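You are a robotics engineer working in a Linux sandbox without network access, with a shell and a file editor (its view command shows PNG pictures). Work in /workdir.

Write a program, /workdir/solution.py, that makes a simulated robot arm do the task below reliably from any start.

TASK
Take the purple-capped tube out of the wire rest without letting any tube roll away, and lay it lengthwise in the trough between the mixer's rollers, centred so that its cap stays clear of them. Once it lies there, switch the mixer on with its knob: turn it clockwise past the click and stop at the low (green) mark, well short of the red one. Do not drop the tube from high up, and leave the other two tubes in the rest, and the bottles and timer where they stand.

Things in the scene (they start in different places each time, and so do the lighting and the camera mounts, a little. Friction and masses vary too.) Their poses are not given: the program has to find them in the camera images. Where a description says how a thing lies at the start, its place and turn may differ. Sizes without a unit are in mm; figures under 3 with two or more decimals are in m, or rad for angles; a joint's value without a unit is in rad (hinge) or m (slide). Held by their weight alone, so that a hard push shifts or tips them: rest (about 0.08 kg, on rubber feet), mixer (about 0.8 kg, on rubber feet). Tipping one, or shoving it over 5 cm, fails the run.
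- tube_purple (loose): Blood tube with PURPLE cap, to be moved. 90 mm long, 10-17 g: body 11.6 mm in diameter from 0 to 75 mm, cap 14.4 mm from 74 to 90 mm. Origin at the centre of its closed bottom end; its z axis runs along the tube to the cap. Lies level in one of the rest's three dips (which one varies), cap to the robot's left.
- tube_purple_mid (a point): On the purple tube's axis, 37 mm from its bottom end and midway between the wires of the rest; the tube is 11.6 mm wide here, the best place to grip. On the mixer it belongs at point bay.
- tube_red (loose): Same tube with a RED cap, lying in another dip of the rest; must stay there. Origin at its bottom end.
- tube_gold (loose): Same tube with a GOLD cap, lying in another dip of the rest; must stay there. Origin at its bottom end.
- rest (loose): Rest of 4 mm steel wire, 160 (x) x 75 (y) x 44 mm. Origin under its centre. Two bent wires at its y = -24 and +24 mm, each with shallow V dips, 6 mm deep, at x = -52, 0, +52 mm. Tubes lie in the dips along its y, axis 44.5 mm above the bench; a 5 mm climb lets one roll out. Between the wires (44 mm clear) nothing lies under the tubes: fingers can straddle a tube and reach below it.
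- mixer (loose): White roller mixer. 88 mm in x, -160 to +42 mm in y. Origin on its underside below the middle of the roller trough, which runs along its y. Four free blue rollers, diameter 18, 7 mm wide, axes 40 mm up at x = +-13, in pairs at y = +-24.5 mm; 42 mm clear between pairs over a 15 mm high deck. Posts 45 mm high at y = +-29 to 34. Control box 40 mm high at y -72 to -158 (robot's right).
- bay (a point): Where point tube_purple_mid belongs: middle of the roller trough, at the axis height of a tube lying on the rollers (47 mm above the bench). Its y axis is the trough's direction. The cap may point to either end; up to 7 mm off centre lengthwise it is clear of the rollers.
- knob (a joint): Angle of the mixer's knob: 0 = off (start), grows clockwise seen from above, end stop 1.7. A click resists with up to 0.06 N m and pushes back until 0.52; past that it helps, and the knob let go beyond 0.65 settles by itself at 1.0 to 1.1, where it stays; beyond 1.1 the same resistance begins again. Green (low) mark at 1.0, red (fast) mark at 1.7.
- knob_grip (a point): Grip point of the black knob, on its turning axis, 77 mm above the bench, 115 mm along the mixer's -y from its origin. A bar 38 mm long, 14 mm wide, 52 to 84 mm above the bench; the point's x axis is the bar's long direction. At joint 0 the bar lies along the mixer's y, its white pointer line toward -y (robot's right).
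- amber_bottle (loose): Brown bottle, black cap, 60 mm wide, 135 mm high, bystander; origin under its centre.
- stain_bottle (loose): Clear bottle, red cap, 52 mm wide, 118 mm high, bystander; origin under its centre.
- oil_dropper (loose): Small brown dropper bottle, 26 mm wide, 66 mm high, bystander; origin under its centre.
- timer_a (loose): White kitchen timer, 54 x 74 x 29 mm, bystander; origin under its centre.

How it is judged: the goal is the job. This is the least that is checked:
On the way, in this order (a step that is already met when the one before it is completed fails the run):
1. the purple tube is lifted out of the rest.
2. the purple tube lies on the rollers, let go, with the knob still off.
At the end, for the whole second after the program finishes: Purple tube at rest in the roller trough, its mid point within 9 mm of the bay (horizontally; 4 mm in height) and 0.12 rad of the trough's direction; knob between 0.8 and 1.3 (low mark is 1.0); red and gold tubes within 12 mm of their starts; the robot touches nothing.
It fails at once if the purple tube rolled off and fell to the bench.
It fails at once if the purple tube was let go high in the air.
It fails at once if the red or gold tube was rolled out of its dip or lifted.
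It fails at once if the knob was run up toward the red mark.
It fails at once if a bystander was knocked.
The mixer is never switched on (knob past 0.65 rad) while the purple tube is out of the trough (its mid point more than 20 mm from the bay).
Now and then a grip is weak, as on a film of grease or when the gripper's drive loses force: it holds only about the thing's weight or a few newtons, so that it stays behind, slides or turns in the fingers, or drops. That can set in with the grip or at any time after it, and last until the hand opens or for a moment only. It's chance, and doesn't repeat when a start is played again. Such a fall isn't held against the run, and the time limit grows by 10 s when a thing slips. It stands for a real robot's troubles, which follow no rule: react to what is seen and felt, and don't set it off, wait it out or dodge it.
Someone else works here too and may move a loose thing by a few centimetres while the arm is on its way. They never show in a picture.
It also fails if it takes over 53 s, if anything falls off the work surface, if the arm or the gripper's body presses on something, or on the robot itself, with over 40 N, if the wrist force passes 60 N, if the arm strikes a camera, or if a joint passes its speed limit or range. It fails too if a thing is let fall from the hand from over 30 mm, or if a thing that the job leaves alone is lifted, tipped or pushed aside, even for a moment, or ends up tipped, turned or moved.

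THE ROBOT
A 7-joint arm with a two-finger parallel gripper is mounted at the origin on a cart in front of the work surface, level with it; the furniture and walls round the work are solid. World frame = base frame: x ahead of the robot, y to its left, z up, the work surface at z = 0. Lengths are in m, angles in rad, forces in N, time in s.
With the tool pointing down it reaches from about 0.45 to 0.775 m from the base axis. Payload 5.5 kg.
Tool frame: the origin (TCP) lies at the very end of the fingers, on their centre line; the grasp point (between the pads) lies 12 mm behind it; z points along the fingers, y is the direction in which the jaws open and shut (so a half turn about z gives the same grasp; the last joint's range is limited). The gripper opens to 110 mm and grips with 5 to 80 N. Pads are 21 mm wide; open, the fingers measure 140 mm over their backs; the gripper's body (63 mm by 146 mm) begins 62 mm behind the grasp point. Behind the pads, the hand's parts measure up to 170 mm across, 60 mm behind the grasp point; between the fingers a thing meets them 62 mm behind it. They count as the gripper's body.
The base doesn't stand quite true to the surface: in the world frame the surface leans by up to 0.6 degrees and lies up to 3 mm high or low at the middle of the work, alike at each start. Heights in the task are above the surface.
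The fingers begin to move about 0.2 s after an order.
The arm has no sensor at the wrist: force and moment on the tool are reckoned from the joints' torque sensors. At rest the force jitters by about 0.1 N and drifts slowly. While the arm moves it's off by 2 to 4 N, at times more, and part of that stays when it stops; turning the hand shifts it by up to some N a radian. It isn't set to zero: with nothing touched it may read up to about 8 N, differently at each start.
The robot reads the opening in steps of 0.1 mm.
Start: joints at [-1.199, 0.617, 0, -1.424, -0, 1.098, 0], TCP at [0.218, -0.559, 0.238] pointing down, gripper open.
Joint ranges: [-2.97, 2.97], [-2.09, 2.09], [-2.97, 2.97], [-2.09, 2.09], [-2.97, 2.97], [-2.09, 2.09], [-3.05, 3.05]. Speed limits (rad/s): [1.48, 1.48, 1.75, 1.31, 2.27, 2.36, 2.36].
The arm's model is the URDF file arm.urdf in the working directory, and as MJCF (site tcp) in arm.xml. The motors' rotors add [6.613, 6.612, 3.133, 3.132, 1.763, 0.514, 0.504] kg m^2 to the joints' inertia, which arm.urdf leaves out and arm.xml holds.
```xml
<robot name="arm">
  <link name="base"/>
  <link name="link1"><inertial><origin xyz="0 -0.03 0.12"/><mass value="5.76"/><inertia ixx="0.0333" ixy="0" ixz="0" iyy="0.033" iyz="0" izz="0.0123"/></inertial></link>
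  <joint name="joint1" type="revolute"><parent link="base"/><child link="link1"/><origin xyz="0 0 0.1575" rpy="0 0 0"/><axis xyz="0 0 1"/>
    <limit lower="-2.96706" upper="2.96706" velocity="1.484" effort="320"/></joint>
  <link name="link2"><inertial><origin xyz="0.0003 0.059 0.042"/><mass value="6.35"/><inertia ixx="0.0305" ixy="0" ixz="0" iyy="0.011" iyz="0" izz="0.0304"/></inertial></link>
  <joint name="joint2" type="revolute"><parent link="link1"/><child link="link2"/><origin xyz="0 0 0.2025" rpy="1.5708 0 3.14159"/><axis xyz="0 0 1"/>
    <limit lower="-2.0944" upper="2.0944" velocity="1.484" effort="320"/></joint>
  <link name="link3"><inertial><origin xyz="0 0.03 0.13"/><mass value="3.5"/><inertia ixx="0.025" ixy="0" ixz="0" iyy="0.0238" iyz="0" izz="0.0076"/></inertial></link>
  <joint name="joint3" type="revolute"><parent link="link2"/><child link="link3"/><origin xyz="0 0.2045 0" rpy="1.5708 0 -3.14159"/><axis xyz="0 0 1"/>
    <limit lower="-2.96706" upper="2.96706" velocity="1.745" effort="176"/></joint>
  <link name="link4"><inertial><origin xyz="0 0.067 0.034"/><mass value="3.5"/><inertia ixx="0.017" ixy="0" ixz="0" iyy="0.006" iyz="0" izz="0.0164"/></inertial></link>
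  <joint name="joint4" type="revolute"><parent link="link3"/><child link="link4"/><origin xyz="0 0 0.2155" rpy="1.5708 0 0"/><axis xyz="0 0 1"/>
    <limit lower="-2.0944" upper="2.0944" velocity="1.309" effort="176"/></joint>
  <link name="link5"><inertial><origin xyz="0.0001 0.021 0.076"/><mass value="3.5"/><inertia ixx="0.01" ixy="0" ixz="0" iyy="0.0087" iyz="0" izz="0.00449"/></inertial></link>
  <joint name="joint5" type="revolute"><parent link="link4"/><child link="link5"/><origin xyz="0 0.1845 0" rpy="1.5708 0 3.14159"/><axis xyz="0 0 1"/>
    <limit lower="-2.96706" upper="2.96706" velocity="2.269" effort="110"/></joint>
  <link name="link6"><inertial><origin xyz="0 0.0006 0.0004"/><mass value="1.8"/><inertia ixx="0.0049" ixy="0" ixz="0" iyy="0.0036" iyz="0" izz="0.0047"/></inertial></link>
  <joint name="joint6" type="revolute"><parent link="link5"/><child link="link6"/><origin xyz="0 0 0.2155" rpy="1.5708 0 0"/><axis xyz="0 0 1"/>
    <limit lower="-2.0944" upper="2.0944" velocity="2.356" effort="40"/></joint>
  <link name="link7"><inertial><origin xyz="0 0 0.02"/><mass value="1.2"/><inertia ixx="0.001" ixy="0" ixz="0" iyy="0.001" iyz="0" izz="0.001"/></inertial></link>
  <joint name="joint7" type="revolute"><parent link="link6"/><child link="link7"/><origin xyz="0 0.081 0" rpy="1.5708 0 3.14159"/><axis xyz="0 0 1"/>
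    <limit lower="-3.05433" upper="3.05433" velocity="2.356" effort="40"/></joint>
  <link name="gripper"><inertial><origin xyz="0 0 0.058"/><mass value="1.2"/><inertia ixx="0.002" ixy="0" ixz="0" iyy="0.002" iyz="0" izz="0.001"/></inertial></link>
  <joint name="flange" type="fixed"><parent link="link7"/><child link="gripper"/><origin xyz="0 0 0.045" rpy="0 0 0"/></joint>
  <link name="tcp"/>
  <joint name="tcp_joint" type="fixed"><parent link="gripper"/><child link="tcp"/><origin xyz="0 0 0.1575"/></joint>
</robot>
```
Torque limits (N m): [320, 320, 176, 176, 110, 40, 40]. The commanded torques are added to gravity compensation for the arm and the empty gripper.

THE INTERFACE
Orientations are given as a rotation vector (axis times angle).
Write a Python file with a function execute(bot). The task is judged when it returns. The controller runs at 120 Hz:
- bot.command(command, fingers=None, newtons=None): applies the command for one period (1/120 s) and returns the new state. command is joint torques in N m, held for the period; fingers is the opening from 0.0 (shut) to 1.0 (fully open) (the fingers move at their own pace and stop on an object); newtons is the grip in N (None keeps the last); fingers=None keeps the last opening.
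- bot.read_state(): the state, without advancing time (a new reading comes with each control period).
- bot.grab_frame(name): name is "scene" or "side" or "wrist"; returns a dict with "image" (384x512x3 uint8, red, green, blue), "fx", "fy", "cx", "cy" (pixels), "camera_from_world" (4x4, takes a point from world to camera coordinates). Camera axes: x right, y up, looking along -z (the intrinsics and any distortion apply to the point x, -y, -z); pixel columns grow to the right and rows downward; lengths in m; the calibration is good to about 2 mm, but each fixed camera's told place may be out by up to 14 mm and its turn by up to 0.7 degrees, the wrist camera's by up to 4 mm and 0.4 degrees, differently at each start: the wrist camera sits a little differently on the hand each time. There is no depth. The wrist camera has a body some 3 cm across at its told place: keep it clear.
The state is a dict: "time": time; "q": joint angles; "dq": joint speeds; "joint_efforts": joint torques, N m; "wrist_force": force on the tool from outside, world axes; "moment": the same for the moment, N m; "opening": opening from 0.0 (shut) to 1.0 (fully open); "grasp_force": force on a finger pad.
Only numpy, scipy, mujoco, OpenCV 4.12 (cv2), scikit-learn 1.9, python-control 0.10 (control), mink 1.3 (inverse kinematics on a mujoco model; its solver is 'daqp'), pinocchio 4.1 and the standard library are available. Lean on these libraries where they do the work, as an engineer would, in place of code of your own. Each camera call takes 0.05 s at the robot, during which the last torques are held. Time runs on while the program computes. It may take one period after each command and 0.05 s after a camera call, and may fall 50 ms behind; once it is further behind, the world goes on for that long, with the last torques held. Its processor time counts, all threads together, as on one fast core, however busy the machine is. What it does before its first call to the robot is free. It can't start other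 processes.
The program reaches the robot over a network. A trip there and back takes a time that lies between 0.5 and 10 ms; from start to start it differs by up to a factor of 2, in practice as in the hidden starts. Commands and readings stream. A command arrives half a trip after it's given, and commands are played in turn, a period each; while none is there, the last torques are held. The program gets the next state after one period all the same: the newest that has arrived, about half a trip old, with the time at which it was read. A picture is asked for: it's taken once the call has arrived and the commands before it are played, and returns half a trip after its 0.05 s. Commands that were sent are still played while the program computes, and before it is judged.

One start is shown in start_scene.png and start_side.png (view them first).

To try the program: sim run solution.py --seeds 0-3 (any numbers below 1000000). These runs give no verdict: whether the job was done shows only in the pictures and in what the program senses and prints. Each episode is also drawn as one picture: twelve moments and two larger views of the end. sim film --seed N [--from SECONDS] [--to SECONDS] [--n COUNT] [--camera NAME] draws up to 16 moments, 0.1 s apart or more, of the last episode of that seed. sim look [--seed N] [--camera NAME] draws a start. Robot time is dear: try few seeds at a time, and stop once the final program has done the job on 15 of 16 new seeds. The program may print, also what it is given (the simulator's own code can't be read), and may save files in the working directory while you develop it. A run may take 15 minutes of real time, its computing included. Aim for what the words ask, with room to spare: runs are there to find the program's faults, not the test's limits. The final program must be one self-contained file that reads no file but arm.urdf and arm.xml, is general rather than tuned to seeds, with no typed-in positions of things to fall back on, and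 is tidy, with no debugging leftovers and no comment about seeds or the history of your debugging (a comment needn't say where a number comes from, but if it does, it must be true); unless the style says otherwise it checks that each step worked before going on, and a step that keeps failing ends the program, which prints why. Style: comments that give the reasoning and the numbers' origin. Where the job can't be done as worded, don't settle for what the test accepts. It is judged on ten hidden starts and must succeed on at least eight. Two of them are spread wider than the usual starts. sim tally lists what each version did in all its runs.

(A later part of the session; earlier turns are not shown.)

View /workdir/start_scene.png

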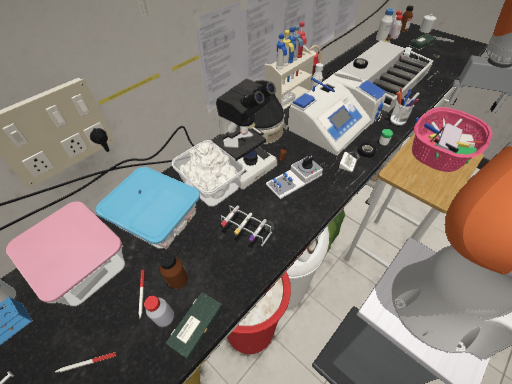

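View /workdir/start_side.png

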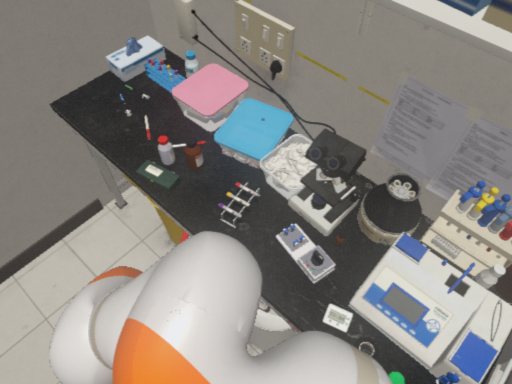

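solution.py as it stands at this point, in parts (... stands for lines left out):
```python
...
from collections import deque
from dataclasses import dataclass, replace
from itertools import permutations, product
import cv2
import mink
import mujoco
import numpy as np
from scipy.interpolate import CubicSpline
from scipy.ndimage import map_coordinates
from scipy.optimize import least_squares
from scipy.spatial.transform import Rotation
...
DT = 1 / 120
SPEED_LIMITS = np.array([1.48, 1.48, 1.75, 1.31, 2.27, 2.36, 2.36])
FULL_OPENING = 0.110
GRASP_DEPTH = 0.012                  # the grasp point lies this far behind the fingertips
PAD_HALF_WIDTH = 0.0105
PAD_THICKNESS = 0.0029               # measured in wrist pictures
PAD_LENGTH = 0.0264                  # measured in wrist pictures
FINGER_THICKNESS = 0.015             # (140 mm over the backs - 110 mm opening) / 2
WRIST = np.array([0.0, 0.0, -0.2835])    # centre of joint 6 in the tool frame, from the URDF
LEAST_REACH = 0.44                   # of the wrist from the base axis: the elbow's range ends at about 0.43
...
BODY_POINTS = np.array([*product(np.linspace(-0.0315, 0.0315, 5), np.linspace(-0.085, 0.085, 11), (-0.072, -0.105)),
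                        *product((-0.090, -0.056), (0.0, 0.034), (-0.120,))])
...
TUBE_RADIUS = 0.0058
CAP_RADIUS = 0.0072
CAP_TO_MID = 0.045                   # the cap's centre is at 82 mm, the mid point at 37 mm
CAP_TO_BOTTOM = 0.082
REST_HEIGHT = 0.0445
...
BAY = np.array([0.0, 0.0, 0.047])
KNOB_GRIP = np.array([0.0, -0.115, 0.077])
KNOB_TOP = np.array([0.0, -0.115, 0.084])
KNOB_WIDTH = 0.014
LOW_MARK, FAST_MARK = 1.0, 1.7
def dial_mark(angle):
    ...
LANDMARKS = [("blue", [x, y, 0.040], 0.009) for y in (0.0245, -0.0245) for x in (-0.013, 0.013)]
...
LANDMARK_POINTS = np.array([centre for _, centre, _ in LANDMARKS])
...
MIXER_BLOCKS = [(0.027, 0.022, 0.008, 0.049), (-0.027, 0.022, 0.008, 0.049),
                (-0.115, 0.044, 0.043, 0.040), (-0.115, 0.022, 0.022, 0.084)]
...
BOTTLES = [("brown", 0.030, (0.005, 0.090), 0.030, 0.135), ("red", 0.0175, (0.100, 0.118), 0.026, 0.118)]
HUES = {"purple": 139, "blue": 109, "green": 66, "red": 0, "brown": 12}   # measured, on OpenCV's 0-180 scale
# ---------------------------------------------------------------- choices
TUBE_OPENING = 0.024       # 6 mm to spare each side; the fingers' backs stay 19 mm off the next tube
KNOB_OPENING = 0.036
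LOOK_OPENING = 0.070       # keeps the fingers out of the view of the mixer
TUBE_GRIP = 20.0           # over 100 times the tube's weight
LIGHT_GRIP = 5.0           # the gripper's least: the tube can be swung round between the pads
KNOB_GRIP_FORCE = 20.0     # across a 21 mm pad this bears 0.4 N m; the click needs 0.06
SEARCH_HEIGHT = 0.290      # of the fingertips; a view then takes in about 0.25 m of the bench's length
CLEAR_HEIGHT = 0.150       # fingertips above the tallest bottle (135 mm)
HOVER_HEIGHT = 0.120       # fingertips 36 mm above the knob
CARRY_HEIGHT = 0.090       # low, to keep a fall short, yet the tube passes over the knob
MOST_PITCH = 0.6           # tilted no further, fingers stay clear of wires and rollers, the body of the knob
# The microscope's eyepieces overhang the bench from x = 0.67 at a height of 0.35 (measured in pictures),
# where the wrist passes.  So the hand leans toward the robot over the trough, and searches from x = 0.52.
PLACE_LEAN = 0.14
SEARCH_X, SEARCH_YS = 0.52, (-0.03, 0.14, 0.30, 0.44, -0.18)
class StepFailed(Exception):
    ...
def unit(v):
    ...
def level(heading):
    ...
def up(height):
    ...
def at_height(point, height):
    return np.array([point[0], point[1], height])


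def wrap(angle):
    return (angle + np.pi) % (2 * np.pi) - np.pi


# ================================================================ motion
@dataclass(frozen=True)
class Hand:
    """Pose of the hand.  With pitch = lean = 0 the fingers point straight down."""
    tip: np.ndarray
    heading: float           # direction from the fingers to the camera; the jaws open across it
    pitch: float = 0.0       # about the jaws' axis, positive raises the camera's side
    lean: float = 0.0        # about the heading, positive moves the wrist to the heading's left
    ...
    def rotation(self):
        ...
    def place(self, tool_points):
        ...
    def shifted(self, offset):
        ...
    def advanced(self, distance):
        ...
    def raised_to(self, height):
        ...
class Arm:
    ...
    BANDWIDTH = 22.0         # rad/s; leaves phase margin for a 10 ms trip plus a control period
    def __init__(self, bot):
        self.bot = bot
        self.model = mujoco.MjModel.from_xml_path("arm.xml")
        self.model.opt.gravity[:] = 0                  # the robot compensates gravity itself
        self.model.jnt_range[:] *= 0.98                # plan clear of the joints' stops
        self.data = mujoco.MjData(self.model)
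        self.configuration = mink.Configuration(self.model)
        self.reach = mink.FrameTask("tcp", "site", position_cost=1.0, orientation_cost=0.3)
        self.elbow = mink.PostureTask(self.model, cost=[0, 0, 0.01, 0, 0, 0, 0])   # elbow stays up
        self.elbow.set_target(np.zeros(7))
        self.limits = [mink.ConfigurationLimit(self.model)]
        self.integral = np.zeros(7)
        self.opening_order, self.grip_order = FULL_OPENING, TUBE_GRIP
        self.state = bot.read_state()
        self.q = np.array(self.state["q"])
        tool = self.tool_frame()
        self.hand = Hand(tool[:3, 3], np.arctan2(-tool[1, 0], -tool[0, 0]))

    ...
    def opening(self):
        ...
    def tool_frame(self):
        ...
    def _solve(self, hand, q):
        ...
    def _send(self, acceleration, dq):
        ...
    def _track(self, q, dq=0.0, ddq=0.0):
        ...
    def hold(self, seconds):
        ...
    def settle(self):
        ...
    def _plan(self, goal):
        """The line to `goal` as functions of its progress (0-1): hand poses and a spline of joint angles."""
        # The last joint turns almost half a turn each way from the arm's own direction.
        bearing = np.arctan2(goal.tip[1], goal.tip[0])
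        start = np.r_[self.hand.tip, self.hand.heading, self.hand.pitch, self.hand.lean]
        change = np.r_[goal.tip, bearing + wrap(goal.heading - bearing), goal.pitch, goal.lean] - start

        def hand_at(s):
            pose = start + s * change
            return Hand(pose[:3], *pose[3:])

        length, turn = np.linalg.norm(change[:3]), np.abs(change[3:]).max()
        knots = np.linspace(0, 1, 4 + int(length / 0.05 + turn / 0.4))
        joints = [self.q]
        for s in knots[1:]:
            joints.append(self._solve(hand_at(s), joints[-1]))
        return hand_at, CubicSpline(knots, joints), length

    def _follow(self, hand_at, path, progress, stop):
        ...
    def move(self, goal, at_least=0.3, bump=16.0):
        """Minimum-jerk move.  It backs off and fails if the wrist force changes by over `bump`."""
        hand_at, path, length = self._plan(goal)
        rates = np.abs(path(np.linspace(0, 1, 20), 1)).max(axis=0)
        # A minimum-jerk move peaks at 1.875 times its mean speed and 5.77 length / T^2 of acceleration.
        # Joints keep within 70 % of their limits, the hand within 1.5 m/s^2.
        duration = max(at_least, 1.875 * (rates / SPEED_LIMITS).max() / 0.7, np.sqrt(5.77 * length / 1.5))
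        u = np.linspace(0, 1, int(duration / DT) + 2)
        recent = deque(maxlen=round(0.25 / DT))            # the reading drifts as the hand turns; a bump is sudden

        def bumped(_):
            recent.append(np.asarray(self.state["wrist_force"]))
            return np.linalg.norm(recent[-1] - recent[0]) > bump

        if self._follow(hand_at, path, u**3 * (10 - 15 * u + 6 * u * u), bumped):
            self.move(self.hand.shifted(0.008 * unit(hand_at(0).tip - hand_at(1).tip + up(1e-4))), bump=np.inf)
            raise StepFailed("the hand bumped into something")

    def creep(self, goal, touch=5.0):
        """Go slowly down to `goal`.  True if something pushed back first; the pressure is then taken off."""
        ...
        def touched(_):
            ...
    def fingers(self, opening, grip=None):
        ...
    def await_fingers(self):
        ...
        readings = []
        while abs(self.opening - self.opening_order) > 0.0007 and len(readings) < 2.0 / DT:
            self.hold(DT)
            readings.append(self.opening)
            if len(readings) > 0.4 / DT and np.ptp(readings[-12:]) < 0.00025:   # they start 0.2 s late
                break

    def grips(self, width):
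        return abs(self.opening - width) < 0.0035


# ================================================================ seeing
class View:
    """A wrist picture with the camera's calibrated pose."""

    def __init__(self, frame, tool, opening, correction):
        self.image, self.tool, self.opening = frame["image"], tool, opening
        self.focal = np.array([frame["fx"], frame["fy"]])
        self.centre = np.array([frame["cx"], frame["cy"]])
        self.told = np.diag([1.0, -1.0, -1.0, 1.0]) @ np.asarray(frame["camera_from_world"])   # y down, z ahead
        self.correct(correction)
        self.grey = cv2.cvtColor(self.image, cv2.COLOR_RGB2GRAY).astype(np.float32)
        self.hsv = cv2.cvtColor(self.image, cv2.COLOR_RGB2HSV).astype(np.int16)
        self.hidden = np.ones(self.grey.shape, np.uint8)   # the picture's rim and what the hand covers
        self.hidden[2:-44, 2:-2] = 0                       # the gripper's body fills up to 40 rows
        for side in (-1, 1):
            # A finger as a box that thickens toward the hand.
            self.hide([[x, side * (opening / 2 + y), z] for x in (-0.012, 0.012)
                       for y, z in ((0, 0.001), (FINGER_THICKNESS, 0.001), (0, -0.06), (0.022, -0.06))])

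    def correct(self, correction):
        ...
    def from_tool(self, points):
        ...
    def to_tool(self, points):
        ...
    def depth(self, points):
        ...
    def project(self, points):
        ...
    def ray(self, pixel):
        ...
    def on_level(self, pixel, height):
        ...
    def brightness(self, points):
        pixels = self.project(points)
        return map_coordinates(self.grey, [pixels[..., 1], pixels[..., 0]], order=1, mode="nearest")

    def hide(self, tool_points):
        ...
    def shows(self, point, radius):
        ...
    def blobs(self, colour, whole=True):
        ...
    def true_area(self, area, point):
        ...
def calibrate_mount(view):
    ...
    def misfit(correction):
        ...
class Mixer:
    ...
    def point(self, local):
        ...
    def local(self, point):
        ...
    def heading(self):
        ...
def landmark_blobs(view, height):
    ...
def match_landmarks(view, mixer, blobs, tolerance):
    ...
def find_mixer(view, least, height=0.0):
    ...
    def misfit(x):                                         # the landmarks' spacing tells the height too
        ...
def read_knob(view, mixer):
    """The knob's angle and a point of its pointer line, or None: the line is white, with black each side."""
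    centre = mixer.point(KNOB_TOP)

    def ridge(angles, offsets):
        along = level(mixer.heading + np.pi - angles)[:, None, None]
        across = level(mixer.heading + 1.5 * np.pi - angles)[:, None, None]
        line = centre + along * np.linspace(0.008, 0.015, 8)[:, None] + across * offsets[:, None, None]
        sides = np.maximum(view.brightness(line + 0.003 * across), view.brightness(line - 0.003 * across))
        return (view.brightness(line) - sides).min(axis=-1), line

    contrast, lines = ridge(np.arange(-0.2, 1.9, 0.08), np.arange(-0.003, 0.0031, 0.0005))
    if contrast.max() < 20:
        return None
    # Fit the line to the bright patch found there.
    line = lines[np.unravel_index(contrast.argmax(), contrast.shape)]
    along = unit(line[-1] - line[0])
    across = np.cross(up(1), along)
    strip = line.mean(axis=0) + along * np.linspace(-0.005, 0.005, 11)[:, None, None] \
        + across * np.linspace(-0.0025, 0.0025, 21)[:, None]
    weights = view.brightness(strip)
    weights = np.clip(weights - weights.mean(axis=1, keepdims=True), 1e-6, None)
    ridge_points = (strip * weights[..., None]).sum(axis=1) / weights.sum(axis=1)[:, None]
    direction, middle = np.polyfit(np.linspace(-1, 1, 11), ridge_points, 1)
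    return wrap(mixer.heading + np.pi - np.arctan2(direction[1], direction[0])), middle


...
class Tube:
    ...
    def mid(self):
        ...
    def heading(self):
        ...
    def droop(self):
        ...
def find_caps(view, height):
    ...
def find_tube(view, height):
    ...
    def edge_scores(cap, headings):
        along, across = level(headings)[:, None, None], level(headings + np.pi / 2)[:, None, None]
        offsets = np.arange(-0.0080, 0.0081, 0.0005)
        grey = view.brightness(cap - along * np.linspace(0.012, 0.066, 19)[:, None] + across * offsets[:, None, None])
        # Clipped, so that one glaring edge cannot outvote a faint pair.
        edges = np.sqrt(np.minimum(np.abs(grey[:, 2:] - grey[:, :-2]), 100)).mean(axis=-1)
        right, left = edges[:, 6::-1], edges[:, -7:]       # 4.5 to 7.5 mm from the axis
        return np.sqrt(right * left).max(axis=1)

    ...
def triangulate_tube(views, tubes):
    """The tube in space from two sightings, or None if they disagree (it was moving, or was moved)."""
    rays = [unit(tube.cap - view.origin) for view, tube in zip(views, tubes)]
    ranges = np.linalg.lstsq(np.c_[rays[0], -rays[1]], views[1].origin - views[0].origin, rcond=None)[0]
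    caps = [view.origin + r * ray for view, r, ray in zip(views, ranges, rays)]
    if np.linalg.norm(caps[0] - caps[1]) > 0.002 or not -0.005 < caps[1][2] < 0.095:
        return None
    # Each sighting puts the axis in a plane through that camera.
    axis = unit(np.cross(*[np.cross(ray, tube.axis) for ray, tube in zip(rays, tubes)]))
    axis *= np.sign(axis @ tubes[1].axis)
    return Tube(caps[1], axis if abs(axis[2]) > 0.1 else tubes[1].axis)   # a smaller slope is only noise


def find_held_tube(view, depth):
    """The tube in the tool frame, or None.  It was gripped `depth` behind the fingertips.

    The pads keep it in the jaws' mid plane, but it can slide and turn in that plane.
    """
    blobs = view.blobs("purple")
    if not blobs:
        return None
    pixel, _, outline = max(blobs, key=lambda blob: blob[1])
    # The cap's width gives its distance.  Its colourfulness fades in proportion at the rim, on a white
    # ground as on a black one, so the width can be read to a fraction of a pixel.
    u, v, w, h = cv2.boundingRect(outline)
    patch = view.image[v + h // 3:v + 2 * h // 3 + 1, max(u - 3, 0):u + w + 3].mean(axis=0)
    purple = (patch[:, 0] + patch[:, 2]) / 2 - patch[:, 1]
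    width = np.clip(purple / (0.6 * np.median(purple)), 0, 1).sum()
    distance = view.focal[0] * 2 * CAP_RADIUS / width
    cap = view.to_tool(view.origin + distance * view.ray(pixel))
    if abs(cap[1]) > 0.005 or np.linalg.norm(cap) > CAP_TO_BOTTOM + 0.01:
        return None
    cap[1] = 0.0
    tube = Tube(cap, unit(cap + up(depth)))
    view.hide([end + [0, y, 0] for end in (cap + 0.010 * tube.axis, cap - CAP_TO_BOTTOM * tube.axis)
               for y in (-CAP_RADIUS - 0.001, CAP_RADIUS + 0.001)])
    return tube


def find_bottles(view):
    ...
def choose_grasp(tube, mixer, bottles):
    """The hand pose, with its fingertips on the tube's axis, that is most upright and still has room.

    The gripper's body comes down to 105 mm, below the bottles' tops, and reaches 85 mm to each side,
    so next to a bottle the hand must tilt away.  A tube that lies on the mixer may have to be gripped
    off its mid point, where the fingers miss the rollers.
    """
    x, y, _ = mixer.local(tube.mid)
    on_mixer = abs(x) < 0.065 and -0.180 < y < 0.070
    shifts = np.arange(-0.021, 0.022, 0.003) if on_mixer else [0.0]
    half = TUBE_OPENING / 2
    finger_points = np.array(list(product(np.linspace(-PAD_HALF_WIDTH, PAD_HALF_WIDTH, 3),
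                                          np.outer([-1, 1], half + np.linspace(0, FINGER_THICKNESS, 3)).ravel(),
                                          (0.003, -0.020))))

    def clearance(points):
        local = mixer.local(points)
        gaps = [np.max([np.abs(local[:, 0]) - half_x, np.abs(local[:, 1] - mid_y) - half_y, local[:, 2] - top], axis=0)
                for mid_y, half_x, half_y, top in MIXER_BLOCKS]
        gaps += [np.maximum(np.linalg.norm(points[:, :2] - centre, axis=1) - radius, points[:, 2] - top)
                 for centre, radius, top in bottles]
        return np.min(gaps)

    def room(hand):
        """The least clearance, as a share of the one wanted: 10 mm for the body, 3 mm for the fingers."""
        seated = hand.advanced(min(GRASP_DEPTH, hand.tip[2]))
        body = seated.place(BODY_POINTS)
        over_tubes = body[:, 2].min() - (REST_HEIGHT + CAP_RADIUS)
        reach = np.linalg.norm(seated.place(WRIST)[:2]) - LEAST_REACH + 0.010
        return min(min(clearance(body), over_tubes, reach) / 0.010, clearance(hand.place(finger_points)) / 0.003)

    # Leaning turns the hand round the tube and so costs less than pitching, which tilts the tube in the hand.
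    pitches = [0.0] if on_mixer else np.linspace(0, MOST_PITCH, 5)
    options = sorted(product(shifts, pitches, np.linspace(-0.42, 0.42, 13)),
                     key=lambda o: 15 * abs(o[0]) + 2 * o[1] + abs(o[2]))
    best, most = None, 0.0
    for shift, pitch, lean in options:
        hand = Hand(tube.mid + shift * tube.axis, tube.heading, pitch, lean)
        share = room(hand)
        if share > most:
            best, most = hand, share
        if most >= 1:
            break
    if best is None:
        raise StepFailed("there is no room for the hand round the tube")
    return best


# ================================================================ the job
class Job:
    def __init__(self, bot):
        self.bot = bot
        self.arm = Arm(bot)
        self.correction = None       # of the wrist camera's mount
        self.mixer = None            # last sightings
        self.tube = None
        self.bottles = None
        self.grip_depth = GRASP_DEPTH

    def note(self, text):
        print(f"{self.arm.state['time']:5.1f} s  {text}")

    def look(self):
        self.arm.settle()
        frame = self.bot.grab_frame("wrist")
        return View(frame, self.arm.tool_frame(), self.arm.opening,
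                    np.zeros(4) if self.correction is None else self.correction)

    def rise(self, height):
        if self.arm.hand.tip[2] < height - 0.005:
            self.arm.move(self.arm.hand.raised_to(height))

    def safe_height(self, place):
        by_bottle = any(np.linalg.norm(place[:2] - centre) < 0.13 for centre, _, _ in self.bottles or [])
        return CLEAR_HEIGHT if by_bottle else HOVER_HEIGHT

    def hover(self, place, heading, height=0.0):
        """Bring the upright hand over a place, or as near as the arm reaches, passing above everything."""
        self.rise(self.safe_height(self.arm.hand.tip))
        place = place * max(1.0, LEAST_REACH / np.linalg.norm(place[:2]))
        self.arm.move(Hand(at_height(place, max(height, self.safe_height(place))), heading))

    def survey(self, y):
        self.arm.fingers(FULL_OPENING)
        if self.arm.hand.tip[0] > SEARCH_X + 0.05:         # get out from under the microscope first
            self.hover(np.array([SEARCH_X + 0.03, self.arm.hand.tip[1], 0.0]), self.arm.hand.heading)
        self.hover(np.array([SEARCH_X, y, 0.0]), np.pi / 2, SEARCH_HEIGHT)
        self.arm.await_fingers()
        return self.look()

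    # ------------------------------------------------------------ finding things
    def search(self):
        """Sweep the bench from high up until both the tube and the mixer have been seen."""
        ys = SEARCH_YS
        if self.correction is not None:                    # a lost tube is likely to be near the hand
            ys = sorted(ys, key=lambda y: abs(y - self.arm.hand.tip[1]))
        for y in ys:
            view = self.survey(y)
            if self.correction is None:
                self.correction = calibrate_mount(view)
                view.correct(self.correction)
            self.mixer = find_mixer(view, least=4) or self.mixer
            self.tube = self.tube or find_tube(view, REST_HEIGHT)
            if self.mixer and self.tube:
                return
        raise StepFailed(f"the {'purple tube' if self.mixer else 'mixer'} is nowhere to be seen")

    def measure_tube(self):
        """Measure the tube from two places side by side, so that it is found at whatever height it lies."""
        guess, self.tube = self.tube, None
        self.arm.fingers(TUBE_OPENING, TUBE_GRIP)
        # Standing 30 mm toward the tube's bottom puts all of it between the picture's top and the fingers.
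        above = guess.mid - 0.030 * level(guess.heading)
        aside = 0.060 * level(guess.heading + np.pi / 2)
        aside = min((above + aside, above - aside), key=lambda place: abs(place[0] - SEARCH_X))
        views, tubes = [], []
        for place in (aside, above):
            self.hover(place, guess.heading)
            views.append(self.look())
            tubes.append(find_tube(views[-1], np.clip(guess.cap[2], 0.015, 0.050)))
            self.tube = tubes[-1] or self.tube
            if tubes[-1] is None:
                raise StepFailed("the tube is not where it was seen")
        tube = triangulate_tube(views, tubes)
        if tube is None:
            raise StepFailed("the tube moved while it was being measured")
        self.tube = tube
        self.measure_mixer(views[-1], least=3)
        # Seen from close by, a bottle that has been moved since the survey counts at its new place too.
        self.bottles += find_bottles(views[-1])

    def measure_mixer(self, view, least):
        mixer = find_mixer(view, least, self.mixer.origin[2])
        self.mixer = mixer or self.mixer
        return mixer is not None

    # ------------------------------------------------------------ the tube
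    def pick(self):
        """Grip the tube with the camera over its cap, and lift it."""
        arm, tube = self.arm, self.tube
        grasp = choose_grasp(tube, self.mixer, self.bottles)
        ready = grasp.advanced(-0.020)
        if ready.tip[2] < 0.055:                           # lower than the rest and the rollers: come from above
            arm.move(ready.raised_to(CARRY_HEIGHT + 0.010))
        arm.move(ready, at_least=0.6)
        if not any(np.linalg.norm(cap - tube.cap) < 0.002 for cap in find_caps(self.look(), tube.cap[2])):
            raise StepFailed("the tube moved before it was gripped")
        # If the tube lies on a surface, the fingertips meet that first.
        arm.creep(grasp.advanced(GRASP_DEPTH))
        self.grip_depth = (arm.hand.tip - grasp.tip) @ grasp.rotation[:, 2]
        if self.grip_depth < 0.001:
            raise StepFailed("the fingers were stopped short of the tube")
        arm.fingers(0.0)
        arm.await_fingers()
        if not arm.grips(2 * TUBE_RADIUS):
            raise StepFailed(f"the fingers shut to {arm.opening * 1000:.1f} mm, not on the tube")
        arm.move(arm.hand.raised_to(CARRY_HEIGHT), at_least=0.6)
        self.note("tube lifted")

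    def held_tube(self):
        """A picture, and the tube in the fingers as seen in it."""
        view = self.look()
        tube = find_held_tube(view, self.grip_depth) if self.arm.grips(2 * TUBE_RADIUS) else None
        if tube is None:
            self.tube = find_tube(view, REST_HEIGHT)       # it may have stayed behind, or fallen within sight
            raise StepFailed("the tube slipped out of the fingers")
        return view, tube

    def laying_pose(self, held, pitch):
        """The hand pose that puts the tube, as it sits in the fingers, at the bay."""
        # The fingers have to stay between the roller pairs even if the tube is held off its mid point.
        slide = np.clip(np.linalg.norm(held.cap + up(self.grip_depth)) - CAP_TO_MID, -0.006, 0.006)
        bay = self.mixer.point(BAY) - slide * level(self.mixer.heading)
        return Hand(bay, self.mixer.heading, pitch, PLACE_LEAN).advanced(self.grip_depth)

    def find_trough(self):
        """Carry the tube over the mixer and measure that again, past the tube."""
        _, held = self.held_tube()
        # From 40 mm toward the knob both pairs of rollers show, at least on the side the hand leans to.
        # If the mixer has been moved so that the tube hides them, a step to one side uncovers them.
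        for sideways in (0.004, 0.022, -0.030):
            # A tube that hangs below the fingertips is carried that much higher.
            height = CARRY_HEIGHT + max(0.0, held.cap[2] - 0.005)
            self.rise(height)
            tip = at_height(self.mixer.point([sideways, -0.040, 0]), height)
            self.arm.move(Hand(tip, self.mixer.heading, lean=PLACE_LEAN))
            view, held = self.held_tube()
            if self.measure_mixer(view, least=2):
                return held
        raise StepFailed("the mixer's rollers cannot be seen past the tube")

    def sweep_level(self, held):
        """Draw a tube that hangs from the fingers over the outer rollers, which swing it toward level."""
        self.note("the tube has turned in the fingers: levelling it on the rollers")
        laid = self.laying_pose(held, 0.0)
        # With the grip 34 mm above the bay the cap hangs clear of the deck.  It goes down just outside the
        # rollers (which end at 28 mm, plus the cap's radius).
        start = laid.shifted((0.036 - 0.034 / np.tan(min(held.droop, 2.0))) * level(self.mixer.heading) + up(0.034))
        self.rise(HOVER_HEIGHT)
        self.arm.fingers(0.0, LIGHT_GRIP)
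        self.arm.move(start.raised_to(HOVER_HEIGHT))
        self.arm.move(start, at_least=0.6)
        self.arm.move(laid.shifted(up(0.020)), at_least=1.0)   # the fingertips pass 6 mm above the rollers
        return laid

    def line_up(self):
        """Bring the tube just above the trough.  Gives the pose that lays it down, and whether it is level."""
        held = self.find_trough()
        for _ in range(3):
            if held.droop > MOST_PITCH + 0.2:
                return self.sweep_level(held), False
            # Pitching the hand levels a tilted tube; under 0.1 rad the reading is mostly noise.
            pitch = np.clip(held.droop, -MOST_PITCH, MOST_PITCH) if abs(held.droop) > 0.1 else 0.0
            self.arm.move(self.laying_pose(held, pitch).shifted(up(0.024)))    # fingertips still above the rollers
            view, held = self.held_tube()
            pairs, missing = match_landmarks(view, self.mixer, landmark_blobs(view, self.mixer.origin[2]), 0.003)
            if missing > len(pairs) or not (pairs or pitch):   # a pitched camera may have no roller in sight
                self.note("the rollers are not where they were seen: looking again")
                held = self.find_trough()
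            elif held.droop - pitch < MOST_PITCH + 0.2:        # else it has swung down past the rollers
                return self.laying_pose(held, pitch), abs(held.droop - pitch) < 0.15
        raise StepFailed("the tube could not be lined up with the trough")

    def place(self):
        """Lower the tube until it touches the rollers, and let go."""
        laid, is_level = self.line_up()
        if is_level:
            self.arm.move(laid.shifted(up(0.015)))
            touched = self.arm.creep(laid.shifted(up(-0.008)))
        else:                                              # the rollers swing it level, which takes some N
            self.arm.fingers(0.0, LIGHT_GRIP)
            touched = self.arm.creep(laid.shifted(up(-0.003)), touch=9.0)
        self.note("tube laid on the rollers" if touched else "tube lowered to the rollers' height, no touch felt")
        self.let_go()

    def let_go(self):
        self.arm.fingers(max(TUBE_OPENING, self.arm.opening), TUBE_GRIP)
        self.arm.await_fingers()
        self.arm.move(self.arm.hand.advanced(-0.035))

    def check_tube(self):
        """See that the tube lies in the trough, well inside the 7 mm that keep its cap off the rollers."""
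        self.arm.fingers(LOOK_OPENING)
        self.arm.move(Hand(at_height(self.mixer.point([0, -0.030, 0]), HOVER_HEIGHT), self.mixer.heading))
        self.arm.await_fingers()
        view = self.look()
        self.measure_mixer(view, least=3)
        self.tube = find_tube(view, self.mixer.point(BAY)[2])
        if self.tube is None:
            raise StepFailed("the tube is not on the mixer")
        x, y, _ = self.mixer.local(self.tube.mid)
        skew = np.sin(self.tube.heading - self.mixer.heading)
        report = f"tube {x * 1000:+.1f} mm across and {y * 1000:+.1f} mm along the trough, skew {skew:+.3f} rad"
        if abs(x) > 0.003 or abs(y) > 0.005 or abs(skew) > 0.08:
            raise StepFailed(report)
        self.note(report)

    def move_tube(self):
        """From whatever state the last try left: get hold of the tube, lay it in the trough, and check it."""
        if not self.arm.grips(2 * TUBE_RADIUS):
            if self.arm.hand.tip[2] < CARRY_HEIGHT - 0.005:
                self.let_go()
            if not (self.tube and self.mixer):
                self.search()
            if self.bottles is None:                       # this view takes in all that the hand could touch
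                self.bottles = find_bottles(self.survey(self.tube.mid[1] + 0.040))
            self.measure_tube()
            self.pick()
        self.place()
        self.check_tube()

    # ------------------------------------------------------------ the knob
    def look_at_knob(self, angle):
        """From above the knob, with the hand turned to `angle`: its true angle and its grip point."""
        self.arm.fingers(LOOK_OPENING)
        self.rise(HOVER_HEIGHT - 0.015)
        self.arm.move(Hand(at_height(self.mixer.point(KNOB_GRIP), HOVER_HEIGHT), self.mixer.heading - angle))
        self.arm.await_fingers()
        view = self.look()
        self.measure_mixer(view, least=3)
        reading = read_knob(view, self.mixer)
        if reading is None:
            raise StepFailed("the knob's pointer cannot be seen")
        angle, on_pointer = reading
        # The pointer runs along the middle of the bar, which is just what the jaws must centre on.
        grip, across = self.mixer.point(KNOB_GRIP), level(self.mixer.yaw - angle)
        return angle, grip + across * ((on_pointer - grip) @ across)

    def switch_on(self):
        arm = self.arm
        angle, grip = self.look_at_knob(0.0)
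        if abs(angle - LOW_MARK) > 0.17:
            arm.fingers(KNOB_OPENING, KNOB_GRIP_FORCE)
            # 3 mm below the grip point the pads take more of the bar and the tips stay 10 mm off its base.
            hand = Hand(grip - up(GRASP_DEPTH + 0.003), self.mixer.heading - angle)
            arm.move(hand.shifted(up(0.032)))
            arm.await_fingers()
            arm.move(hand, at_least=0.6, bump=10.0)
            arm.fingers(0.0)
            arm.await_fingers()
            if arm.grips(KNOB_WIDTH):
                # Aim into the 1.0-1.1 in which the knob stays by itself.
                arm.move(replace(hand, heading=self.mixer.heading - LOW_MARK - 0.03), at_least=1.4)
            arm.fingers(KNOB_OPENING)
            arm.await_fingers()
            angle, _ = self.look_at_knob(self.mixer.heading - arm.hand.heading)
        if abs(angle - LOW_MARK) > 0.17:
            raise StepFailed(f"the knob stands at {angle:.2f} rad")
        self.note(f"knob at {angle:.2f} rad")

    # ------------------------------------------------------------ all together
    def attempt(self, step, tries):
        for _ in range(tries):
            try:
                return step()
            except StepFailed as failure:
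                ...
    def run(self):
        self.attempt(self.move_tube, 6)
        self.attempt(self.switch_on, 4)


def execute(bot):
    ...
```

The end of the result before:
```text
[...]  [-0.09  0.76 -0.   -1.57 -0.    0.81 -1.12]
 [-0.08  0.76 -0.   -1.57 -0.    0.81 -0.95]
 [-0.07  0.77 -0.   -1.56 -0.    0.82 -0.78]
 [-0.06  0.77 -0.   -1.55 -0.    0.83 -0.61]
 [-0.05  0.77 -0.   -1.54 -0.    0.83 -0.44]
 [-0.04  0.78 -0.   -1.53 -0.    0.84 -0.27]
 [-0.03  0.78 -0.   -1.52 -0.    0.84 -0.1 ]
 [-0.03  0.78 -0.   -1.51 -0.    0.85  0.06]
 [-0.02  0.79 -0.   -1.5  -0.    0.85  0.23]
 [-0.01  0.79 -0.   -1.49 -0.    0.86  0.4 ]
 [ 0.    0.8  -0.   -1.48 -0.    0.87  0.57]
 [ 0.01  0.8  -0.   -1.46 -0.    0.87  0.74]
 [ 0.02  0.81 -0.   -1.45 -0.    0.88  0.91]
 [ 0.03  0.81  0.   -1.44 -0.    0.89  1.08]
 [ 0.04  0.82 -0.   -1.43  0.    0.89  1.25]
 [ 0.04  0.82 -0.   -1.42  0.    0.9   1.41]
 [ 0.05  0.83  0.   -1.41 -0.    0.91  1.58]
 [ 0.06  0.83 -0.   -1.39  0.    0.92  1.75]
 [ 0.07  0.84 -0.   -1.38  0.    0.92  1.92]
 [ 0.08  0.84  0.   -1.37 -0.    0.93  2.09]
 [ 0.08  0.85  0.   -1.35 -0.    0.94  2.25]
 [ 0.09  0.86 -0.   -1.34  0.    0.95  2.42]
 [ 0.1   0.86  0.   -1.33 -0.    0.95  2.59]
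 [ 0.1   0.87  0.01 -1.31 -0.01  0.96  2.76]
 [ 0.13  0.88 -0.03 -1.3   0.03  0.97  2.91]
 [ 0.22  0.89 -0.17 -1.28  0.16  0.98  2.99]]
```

```bash
cd /workdir; python - <<'E'
import pickle,numpy as np
np.set_printoptions(precision=3,suppress=True,linewidth=160)
F,L=pickle.load(open('data/r_22654121.pkl','rb'))
for r in L[(L[:,0]>11.9)&(L[:,0]<34)][::45]: print(r[:8],r[13])
E
```

```text
[11.908 -0.146  0.701  0.    -1.758  0.069  0.549 -1.887] -0.05787978278055253
[12.35  -0.146  0.647  0.    -1.753  0.063  0.607 -1.88 ] -0.05176379450628399
[12.725 -0.145  0.646  0.    -1.753  0.062  0.608 -1.876] -0.06531065589254086
[13.1   -0.143  0.646  0.    -1.752  0.057  0.608 -1.851] -0.050747118129897476
[13.475 -0.136  0.647 -0.    -1.75   0.044  0.609 -1.79 ] -0.040825681442060696
[13.85  -0.125  0.65  -0.    -1.745  0.022  0.612 -1.682] -0.027919879921545914
[14.225 -0.109  0.654  0.    -1.736 -0.009  0.619 -1.522] -0.017689671724746708
[14.6   -0.088  0.662 -0.    -1.721 -0.047  0.636 -1.312] -0.04752833908039406
[14.975 -0.064  0.674 -0.    -1.696 -0.085  0.664 -1.057] -0.06509943623819407
[15.35  -0.039  0.691  0.    -1.662 -0.115  0.706 -0.771] 0.00796220007458446
[15.725 -0.016  0.713 -0.    -1.618 -0.131  0.759 -0.465] 0.06923700111013455
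[16.1    0.003  0.739  0.    -1.566 -0.129  0.818 -0.148] 0.019787973311876383
[16.475  0.018  0.766 -0.    -1.513 -0.113  0.875  0.177] -0.008673061555281473
[16.85   0.028  0.791  0.    -1.463 -0.086  0.923  0.507] 0.012034514316921065
[17.225  0.035  0.812 -0.    -1.422 -0.056  0.957  0.84 ] -0.07858528077088381
[17.6    0.042  0.827  0.    -1.391 -0.027  0.975  1.171] -0.0382306855070634
[17.975  0.05   0.838  0.    -1.369 -0.004  0.98   1.495] -0.07383587610156332
[18.35   0.06   0.845 -0.    -1.354  0.011  0.978  1.807] -0.12586778318242842
[18.725  0.071  0.852  0.    -1.342  0.017  0.972  2.098] -0.10705059872498512
[19.1    0.084  0.857 -0.002 -1.331  0.019  0.968  2.359] -0.09942986663383338
[19.475  0.093  0.863  0.003 -1.319  0.012  0.967  2.587] -0.14992639696339713
[19.85   0.101  0.869  0.006 -1.307  0.004  0.968  2.773] -0.11505490348676642
[20.225  0.128  0.875 -0.028 -1.297  0.033  0.973  2.893] -0.09247705260641675
[20.6    0.168  0.881 -0.088 -1.29   0.085  0.978  2.956] -0.1361275490205325
[20.975  0.203  0.886 -0.142 -1.285  0.134  0.982  2.982] -0.10211753464318961
[21.35   0.221  0.888 -0.172 -1.283  0.161  0.984  2.991] -0.13516680232440656
[21.725  0.226  0.889 -0.179 -1.282  0.167  0.985  2.993] -0.15132992607826135
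[22.158  0.202  0.888 -0.159 -1.281  0.148  0.984  3.055] -0.08953986824321251
[22.533  0.045  0.893 -0.022 -1.26   0.021  0.989  3.055] -0.10496472566701683
[22.975  0.032  0.882 -0.008 -1.34   0.008  0.92   3.014] -0.3533885953938634
[23.35   0.031  0.933 -0.007 -1.345  0.007  0.863  2.939] -0.11182282083572256
[23.725  0.03   0.99  -0.006 -1.339  0.007  0.812  3.006] 0.14528342603144598
[24.158  0.03   1.003 -0.006 -1.337  0.007  0.802  3.055] -0.11113737358226924
[24.533  0.03   1.023 -0.006 -1.333  0.007  0.786  3.055] -0.14543394496174486
[24.908  0.03   1.042 -0.006 -1.328  0.007  0.771  2.79 ] -0.06355037065750732
[25.283  0.03   1.045 -0.006 -1.327  0.007  0.769  2.988] -0.07677378891518419
[25.658  0.03   1.01  -0.006 -1.336  0.007  0.796  3.055] -0.09474001476842678
[26.033  0.031  0.897 -0.007 -1.345  0.007  0.9    3.055] -0.11011418373686159
[26.467  0.031  0.897 -0.007 -1.345  0.007  0.9    3.032] 0.14438513283271315
[26.842  0.029  0.896 -0.006 -1.346  0.007  0.899  2.907] -0.11633193285810874
[27.217  0.025  0.894 -0.004 -1.351  0.007  0.898  2.902] -0.10954524096608087
[27.592  0.018  0.89  -0.001 -1.358  0.008  0.896  2.766] -0.1256829450660613
[27.967  0.009  0.886  0.    -1.367  0.013  0.895  2.556] -0.11235176875977959
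[28.342  0.     0.881 -0.    -1.377  0.017  0.899  2.275] -0.11657831819844475
[28.717 -0.009  0.877  0.    -1.386  0.014  0.907  1.934] -0.07582702073074833
[29.092 -0.015  0.871 -0.    -1.397 -0.001  0.915  1.55 ] -0.07994109225260497
[29.467 -0.018  0.862  0.    -1.418 -0.03   0.912  1.14 ] -0.09766729404848137
[29.842 -0.019  0.844  0.    -1.455 -0.069  0.887  0.719] -0.07457778504535714
[30.217 -0.021  0.819  0.    -1.508 -0.108  0.836  0.298] -0.04898063154972329
[30.592 -0.029  0.788 -0.    -1.572 -0.134  0.765 -0.119] -0.042568580189076465
[30.967 -0.045  0.758  0.    -1.635 -0.136  0.69  -0.526] -0.005590836989852272
[31.342 -0.069  0.734  0.    -1.687 -0.109  0.625 -0.913] -0.05431085587166947
[31.717 -0.094  0.717 -0.    -1.722 -0.059  0.582 -1.261] 0.014132112947887698
[32.092 -0.116  0.708 -0.    -1.742 -0.006  0.559 -1.54 ] -0.051141554091541835
[32.467 -0.133  0.703  0.    -1.752  0.035  0.551 -1.734] -0.03902944615082673
[32.842 -0.142  0.701 -0.    -1.756  0.059  0.549 -1.843] -0.004739643358897078
[33.217 -0.146  0.701 -0.    -1.758  0.068  0.549 -1.883] -0.004069861073283521
[33.592 -0.146  0.701 -0.    -1.758  0.069  0.549 -1.887] -0.017668904562139705
```

```bash
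cd /workdir; python - <<'E'
s=open('solution.py').read()
def rep(a,b):
    global s
    assert s.count(a)==1,(s.count(a),a)
    s=s.replace(a,b)
rep("""        self.data = mujoco.MjData""","""        self.model.opt.disableflags |= mujoco.mjtDisableBit.mjDSBL_CONSTRAINT   # and keep them out of the torques
        self.data = mujoco.MjData""")
rep("""        # The last joint turns almost half a turn each way from the arm's own direction.
        bearing = np.arctan2(goal.tip[1], goal.tip[0])
""","""        # The last joint turns not quite half a turn each way from the arm's own direction.  A tube that
        # points into the gap is gripped up to 0.2 rad askew, and the closing jaws straighten it.
        bearing = np.arctan2(goal.tip[1], goal.tip[0])
        heading = bearing + np.clip(wrap(goal.heading - bearing), -2.94, 2.94)
""")
rep("bearing + wrap(goal.heading - bearing), goal.pitch","heading, goal.pitch")
rep("""        rates = np.abs(path(np.linspace(0, 1, 20), 1)).max(axis=0)
        # A minimum-jerk move peaks at 1.875 times its mean speed and 5.77 length / T^2 of acceleration.
        # Joints keep within 70 % of their limits, the hand within 1.5 m/s^2.
        duration = max(at_least, 1.875 * (rates / SPEED_LIMITS).max() / 0.7, np.sqrt(5.77 * length / 1.5))
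        u = np.linspace(0, 1, int(duration / DT) + 2)
""","""        # Joints keep within 70 % of their speed limits, and the hand within 1.5 m/s^2 (such a move peaks
        # at 5.77 length / duration^2).
        rates = np.abs(np.diff(path(minimum_jerk(41)), axis=0)).max(axis=0) * 40
        duration = max(at_least, (rates / SPEED_LIMITS).max() / 0.7, np.sqrt(5.77 * length / 1.5))
""")
rep("u**3 * (10 - 15 * u + 6 * u * u), bumped","minimum_jerk(int(duration / DT) + 2), bumped")
rep("""# ================================================================ motion
""","""def minimum_jerk(count):
    u = np.linspace(0, 1, count)
    return u**3 * (10 - 15 * u + 6 * u * u)


# ================================================================ motion
""")
rep("""        pixels = self.project(points)
        return map_coordinates(self.grey, [pixels[..., 1], pixels[..., 0]], order=1, mode="nearest")""",
"""        \"\"\"Grey level at world points; NaN outside the picture.\"\"\"
        pixels = self.project(points)
        return map_coordinates(self.grey, [pixels[..., 1], pixels[..., 0]], order=1, cval=np.nan)""")
rep("return (view.brightness(line) - sides).min(axis=-1), line","return np.nan_to_num(view.brightness(line) - sides).min(axis=-1), line")
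rep("""    weights = view.brightness(strip)
""","""    weights = np.nan_to_num(view.brightness(strip))
""")
rep("np.sqrt(np.minimum(np.abs(grey[:, 2:] - grey[:, :-2]), 100))","np.sqrt(np.minimum(np.abs(np.nan_to_num(grey[:, 2:] - grey[:, :-2])), 100))")
rep("""    axis *= np.sign(axis @ tubes[1].axis)
""","""    axis *= np.sign(axis @ tubes[1].axis)
    # Even a tube leaning on the rest looks turned by less than 0.5 rad, and its bottom is above the bench.
    if tubes[0].axis @ tubes[1].axis < np.cos(0.5) or (caps[1] - CAP_TO_BOTTOM * axis)[2] < -0.012:
        return None
""")
rep("""    blobs = view.blobs("purple")
    if not blobs:""","""    blobs = view.blobs("purple", whole=False)              # a cap that points up is seen in front of the fingers
    if not blobs:""")
rep("abs(cap[1]) > 0.005","abs(cap[1]) > 0.007")
rep("""    # Leaning turns the hand round the tube and so costs less than pitching, which tilts the tube in the hand.
    pitches = [0.0] if on_mixer else np.linspace(0, MOST_PITCH, 5)
    options = sorted(product(shifts, pitches, np.linspace(-0.42, 0.42, 13)),
                     key=lambda o: 15 * abs(o[0]) + 2 * o[1] + abs(o[2]))
""","""    # Leaning turns the hand round the tube, so it costs less than gripping the tube at a slant.
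    slope = np.arcsin(tube.axis[2])
    pitches = [p for p in np.linspace(-MOST_PITCH, MOST_PITCH, 9) if abs(p - slope) < MOST_PITCH + 0.05]
    options = sorted(product(shifts, pitches, np.linspace(-0.42, 0.42, 13)),
                     key=lambda o: 15 * abs(o[0]) + 2 * abs(o[1] - slope) + abs(o[2]))
""")
rep("that is most upright and still has room","that is squarest to it and still has room")
rep("key=lambda y: abs(y - self.arm.hand.tip[1]))","key=lambda y: abs(y - self.arm.hand.tip[1] - 0.05))")
rep("# a lost tube is likely to be near the hand","# a lost tube is likely to lie just behind the hand")
rep("""    def grips(self, width):
        return abs(self.opening - width) < 0.0035
""","""    def grips(self, width):
        return abs(self.opening - width) < 0.0035

    def grasp(self, width, opening, force):
        \"\"\"Shut the fingers on a thing of this width.  A grip that feels weak is taken anew, up to twice.\"\"\"
        for tries_left in (2, 1, 0):
            self.fingers(0.0, force)
            self.await_fingers()
            if not self.grips(width):
                raise StepFailed(f"the fingers shut to {self.opening * 1000:.1f} mm, not {width * 1000:.1f} mm")
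            if self.state["grasp_force"] > force / 2 or not tries_left:
                return
            self.release(opening)

    def release(self, opening):
        self.fingers(max(opening, self.opening))
        self.await_fingers()
""")
rep("""        arm.fingers(0.0)
        arm.await_fingers()
        if not arm.grips(2 * TUBE_RADIUS):
            raise StepFailed(f"the fingers shut to {arm.opening * 1000:.1f} mm, not on the tube")
""","""        arm.grasp(2 * TUBE_RADIUS, TUBE_OPENING, TUBE_GRIP)
""")
rep("""        self.arm.fingers(max(TUBE_OPENING, self.arm.opening), TUBE_GRIP)
        self.arm.await_fingers()
""","""        self.arm.release(TUBE_OPENING)
""")
rep("self.arm.fingers(TUBE_OPENING, TUBE_GRIP)","self.arm.fingers(TUBE_OPENING)")
rep("""        self.arm.fingers(LOOK_OPENING)
        self.arm.move(Hand(at_height(self.mixer.point([0, -0.030, 0]), HOVER_HEIGHT), self.mixer.heading))
""","""        self.arm.fingers(LOOK_OPENING)
        self.arm.move(Hand(at_height(self.mixer.point([0, -0.030, 0]), HOVER_HEIGHT), self.mixer.heading))
""")
a=s.index("    def look_at_knob");b=s.index("    # ------------------------------------------------------------ all together")
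s=s[:a]+'''    def see_knob(self, view):
        """The knob's angle and its grip point."""
        reading = read_knob(view, self.mixer)
        if reading is None:
            raise StepFailed("the knob's pointer is not where it should be")
        angle, on_pointer = reading
        # The pointer runs along the middle of the bar, which is just what the jaws must centre on.
        grip, across = self.mixer.point(KNOB_GRIP), level(self.mixer.yaw - angle)
        return angle, grip + across * ((on_pointer - grip) @ across)

    def look_at_knob(self, heading):
        self.arm.release(KNOB_OPENING)
        self.arm.fingers(LOOK_OPENING)
        self.rise(HOVER_HEIGHT - 0.015)
        self.arm.move(Hand(at_height(self.mixer.point(KNOB_GRIP), HOVER_HEIGHT), heading))
        self.arm.await_fingers()
        view = self.look()
        self.measure_mixer(view, least=3)
        return self.see_knob(view)

    def turn_knob(self, angle, grip):
        arm = self.arm
        arm.fingers(KNOB_OPENING)
        # 3 mm below the grip point the pads take more of the bar, and the tips stay 10 mm off its base.
        hand = Hand(grip - up(GRASP_DEPTH + 0.003), self.mixer.heading - angle)
        arm.move(hand.shifted(up(0.032)))
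        arm.await_fingers()
        if np.linalg.norm(self.see_knob(self.look())[1] - grip) > 0.002:
            raise StepFailed("the mixer moved before its knob was gripped")
        arm.move(hand, at_least=0.6, bump=10.0)
        arm.grasp(KNOB_WIDTH, KNOB_OPENING, KNOB_GRIP_FORCE)
        # Aim into the 1.0-1.1 in which the knob stays by itself.
        arm.move(replace(hand, heading=self.mixer.heading - LOW_MARK - 0.03), at_least=1.4)

    def switch_on(self):
        angle, grip = self.look_at_knob(self.mixer.heading)
        if abs(angle - LOW_MARK) > KNOB_TOLERANCE:
            self.turn_knob(angle, grip)
            angle, _ = self.look_at_knob(self.arm.hand.heading)
        if abs(angle - LOW_MARK) > KNOB_TOLERANCE:
            raise StepFailed(f"the knob stands at {angle:.2f} rad")
        self.note(f"knob at {angle:.2f} rad")

'''+s[b:]
rep("""        self.attempt(self.move_tube, 6)
        self.attempt(self.switch_on, 4)
""","""        self.attempt(self.move_tube, 8)
        self.attempt(self.switch_on, 4)
        self.check_tube()                                  # turning the knob must not have upset it
""")
rep("""SEARCH_HEIGHT =""","""KNOB_TOLERANCE = 0.15      # round the low mark; the knob settles by itself up to 0.1 past it
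SEARCH_HEIGHT =""")
open('solution.py','w').write(s)
E
cat > hookC.py <<'E'
def HOOK(s,f,n):
    l=getattr(s,'last',None)
    if l and l[0]=='tube lifted' and not hasattr(s,'t0'): s.t0=l[1]
    if hasattr(s,'t0') and 0.1<s.st['time']-s.t0<0.5: return 11.57/110,5
    return f,n
E
cat solution.py tail.py hookC.py > devC.py; sim run devC.py --seeds 4
cat > hookB.py <<'E'
def HOOK(s,f,n):
    if not hasattr(s,'t0') and hasattr(s,'job') and s.job.arm.hand.lean>0.13 and s.job.arm.grips(.0116): s.t0=s.st['time']
    if hasattr(s,'t0') and s.st['time']-s.t0<0.15: return 0.125,n
    return f,n
E
cat solution.py tail.py hookB.py > devB.py; sim run devB.py --seeds 6;  cat solution.py tail.py hookA.py > devA.py; sim run devA.py --seeds 9
```

```text
seed 4: ran (31.02 s)
  peaks (forces smoothed over 0.04 s; joint_speed as a share of its limit): {'wrist_N': 5.8, 'joint_speed': 0.7}
  printed:
    tag 22875952
       tube [0.495  0.1975 0.0455] [0.295 0.956 0.   ] mixer [ 0.5758 -0.021  -0.0019] -0.193 cal [-0.8 -2.1  2.7 -3.1]
       bottles []
      8.9 s  tube lifted
       pitch/lean 0.00 -0.00
       held [-45.3   0.  -14.8] droop -0.06 depth 12.0 F 5.0
     10.2 s  move_tube: the tube slipped out of the fingers
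       tube [0.5228 0.1559 0.041 ] [ 0.174  0.956 -0.238] mixer [ 0.5758 -0.0209 -0.0017] -0.196 cal [-0.8 -2.1  2.7 -3.1]
       bottles []
     16.5 s  move_tube: the fingers were stopped short of the tube
     17.9 s  move_tube: the tube is not where it was seen
     20.0 s  move_tube: the tube is not where it was seen
     22.4 s  move_tube: the tube is not where it was seen
     24.8 s  move_tube: the tube is not where it was seen
     27.1 s  move_tube: the tube is not where it was seen
     29.5 s  move_tube: the tube is not where it was seen
     29.5 s  giving up: move_tube failed 8 times
seed 4 drawn, picture: /workdir/pics/film_19_4.png
1 run
seed 6: ran (31.49 s)
  peaks (forces smoothed over 0.04 s; joint_speed as a share of its limit): {'wrist_N': 29.87, 'joint_speed': 0.7}
  printed:
    tag 22935628
       tube [0.5688 0.3306 0.0452] [0.075 0.997 0.   ] mixer [ 0.5728  0.0964 -0.0006] -0.176 cal [ 0.3  0.5 -2.8 -2.3]
       bottles [[0.596, 0.416]]
      9.8 s  tube lifted
       pitch/lean 0.00 -0.00
       held [-44.9   0.  -13.3] droop -0.03 depth 12.0 F 20.0
       held [-44.4   0.  -11.3] droop 0.02 depth 12.0 F 20.0
     11.7 s  move_tube: the tube slipped out of the fingers
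       tube [0.3973 0.0716 0.0074] [-0.529  0.849  0.   ] mixer [ 0.5728  0.0963 -0.0007] -0.175 cal [ 0.3  0.5 -2.8 -2.3]
       bottles [[0.596, 0.416]]
     18.9 s  tube lifted
       pitch/lean 0.15 -0.00
       held [-44.4   0.    1.2] droop 0.14 depth 5.0 F 20.0
       held [-44.    0.    2.8] droop 0.18 depth 5.0 F 20.0
       held [-44.2   0.    1.9] droop 0.15 depth 5.0 F 20.0
     22.3 s  tube laid on the rollers
     23.6 s  tube -0.1 mm across and -0.1 mm along the trough, skew +0.001 rad
     28.8 s  knob at 1.03 rad
     30.0 s  tube -0.1 mm across and -0.0 mm along the trough, skew +0.001 rad
     30.0 s  done
seed 6 drawn, picture: /workdir/pics/film_20_6.png
1 run
seed 9: ran (44.95 s)
  peaks (forces smoothed over 0.04 s; joint_speed as a share of its limit): {'wrist_N': 3.55, 'joint_speed': 0.7}; upsets: ['mixer was moved 22 mm at 10.6 s']
  printed:
    tag 22984639
       tube [0.6125 0.3091 0.0457] [-0.229  0.973  0.   ] mixer [ 0.5478 -0.0898 -0.0034] 0.121 cal [ 0.8 -0.2 -1.1 -0.6]
       bottles [[0.599, 0.404]]
      9.8 s  tube lifted
       pitch/lean 0.00 -0.00
       held [-44.5   0.  -13.3] droop -0.03 depth 12.0 F 20.0
     11.5 s  move_tube: the tube slipped out of the fingers
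     17.1 s  move_tube: the purple tube is nowhere to be seen
     21.5 s  move_tube: the purple tube is nowhere to be seen
     25.9 s  move_tube: the purple tube is nowhere to be seen
     30.3 s  move_tube: the purple tube is nowhere to be seen
     34.7 s  move_tube: the purple tube is nowhere to be seen
     39.1 s  move_tube: the purple tube is nowhere to be seen
     43.5 s  move_tube: the purple tube is nowhere to be seen
     43.5 s  giving up: move_tube failed 8 times
seed 9 drawn, picture: /workdir/pics/film_21_9.png
1 run
```

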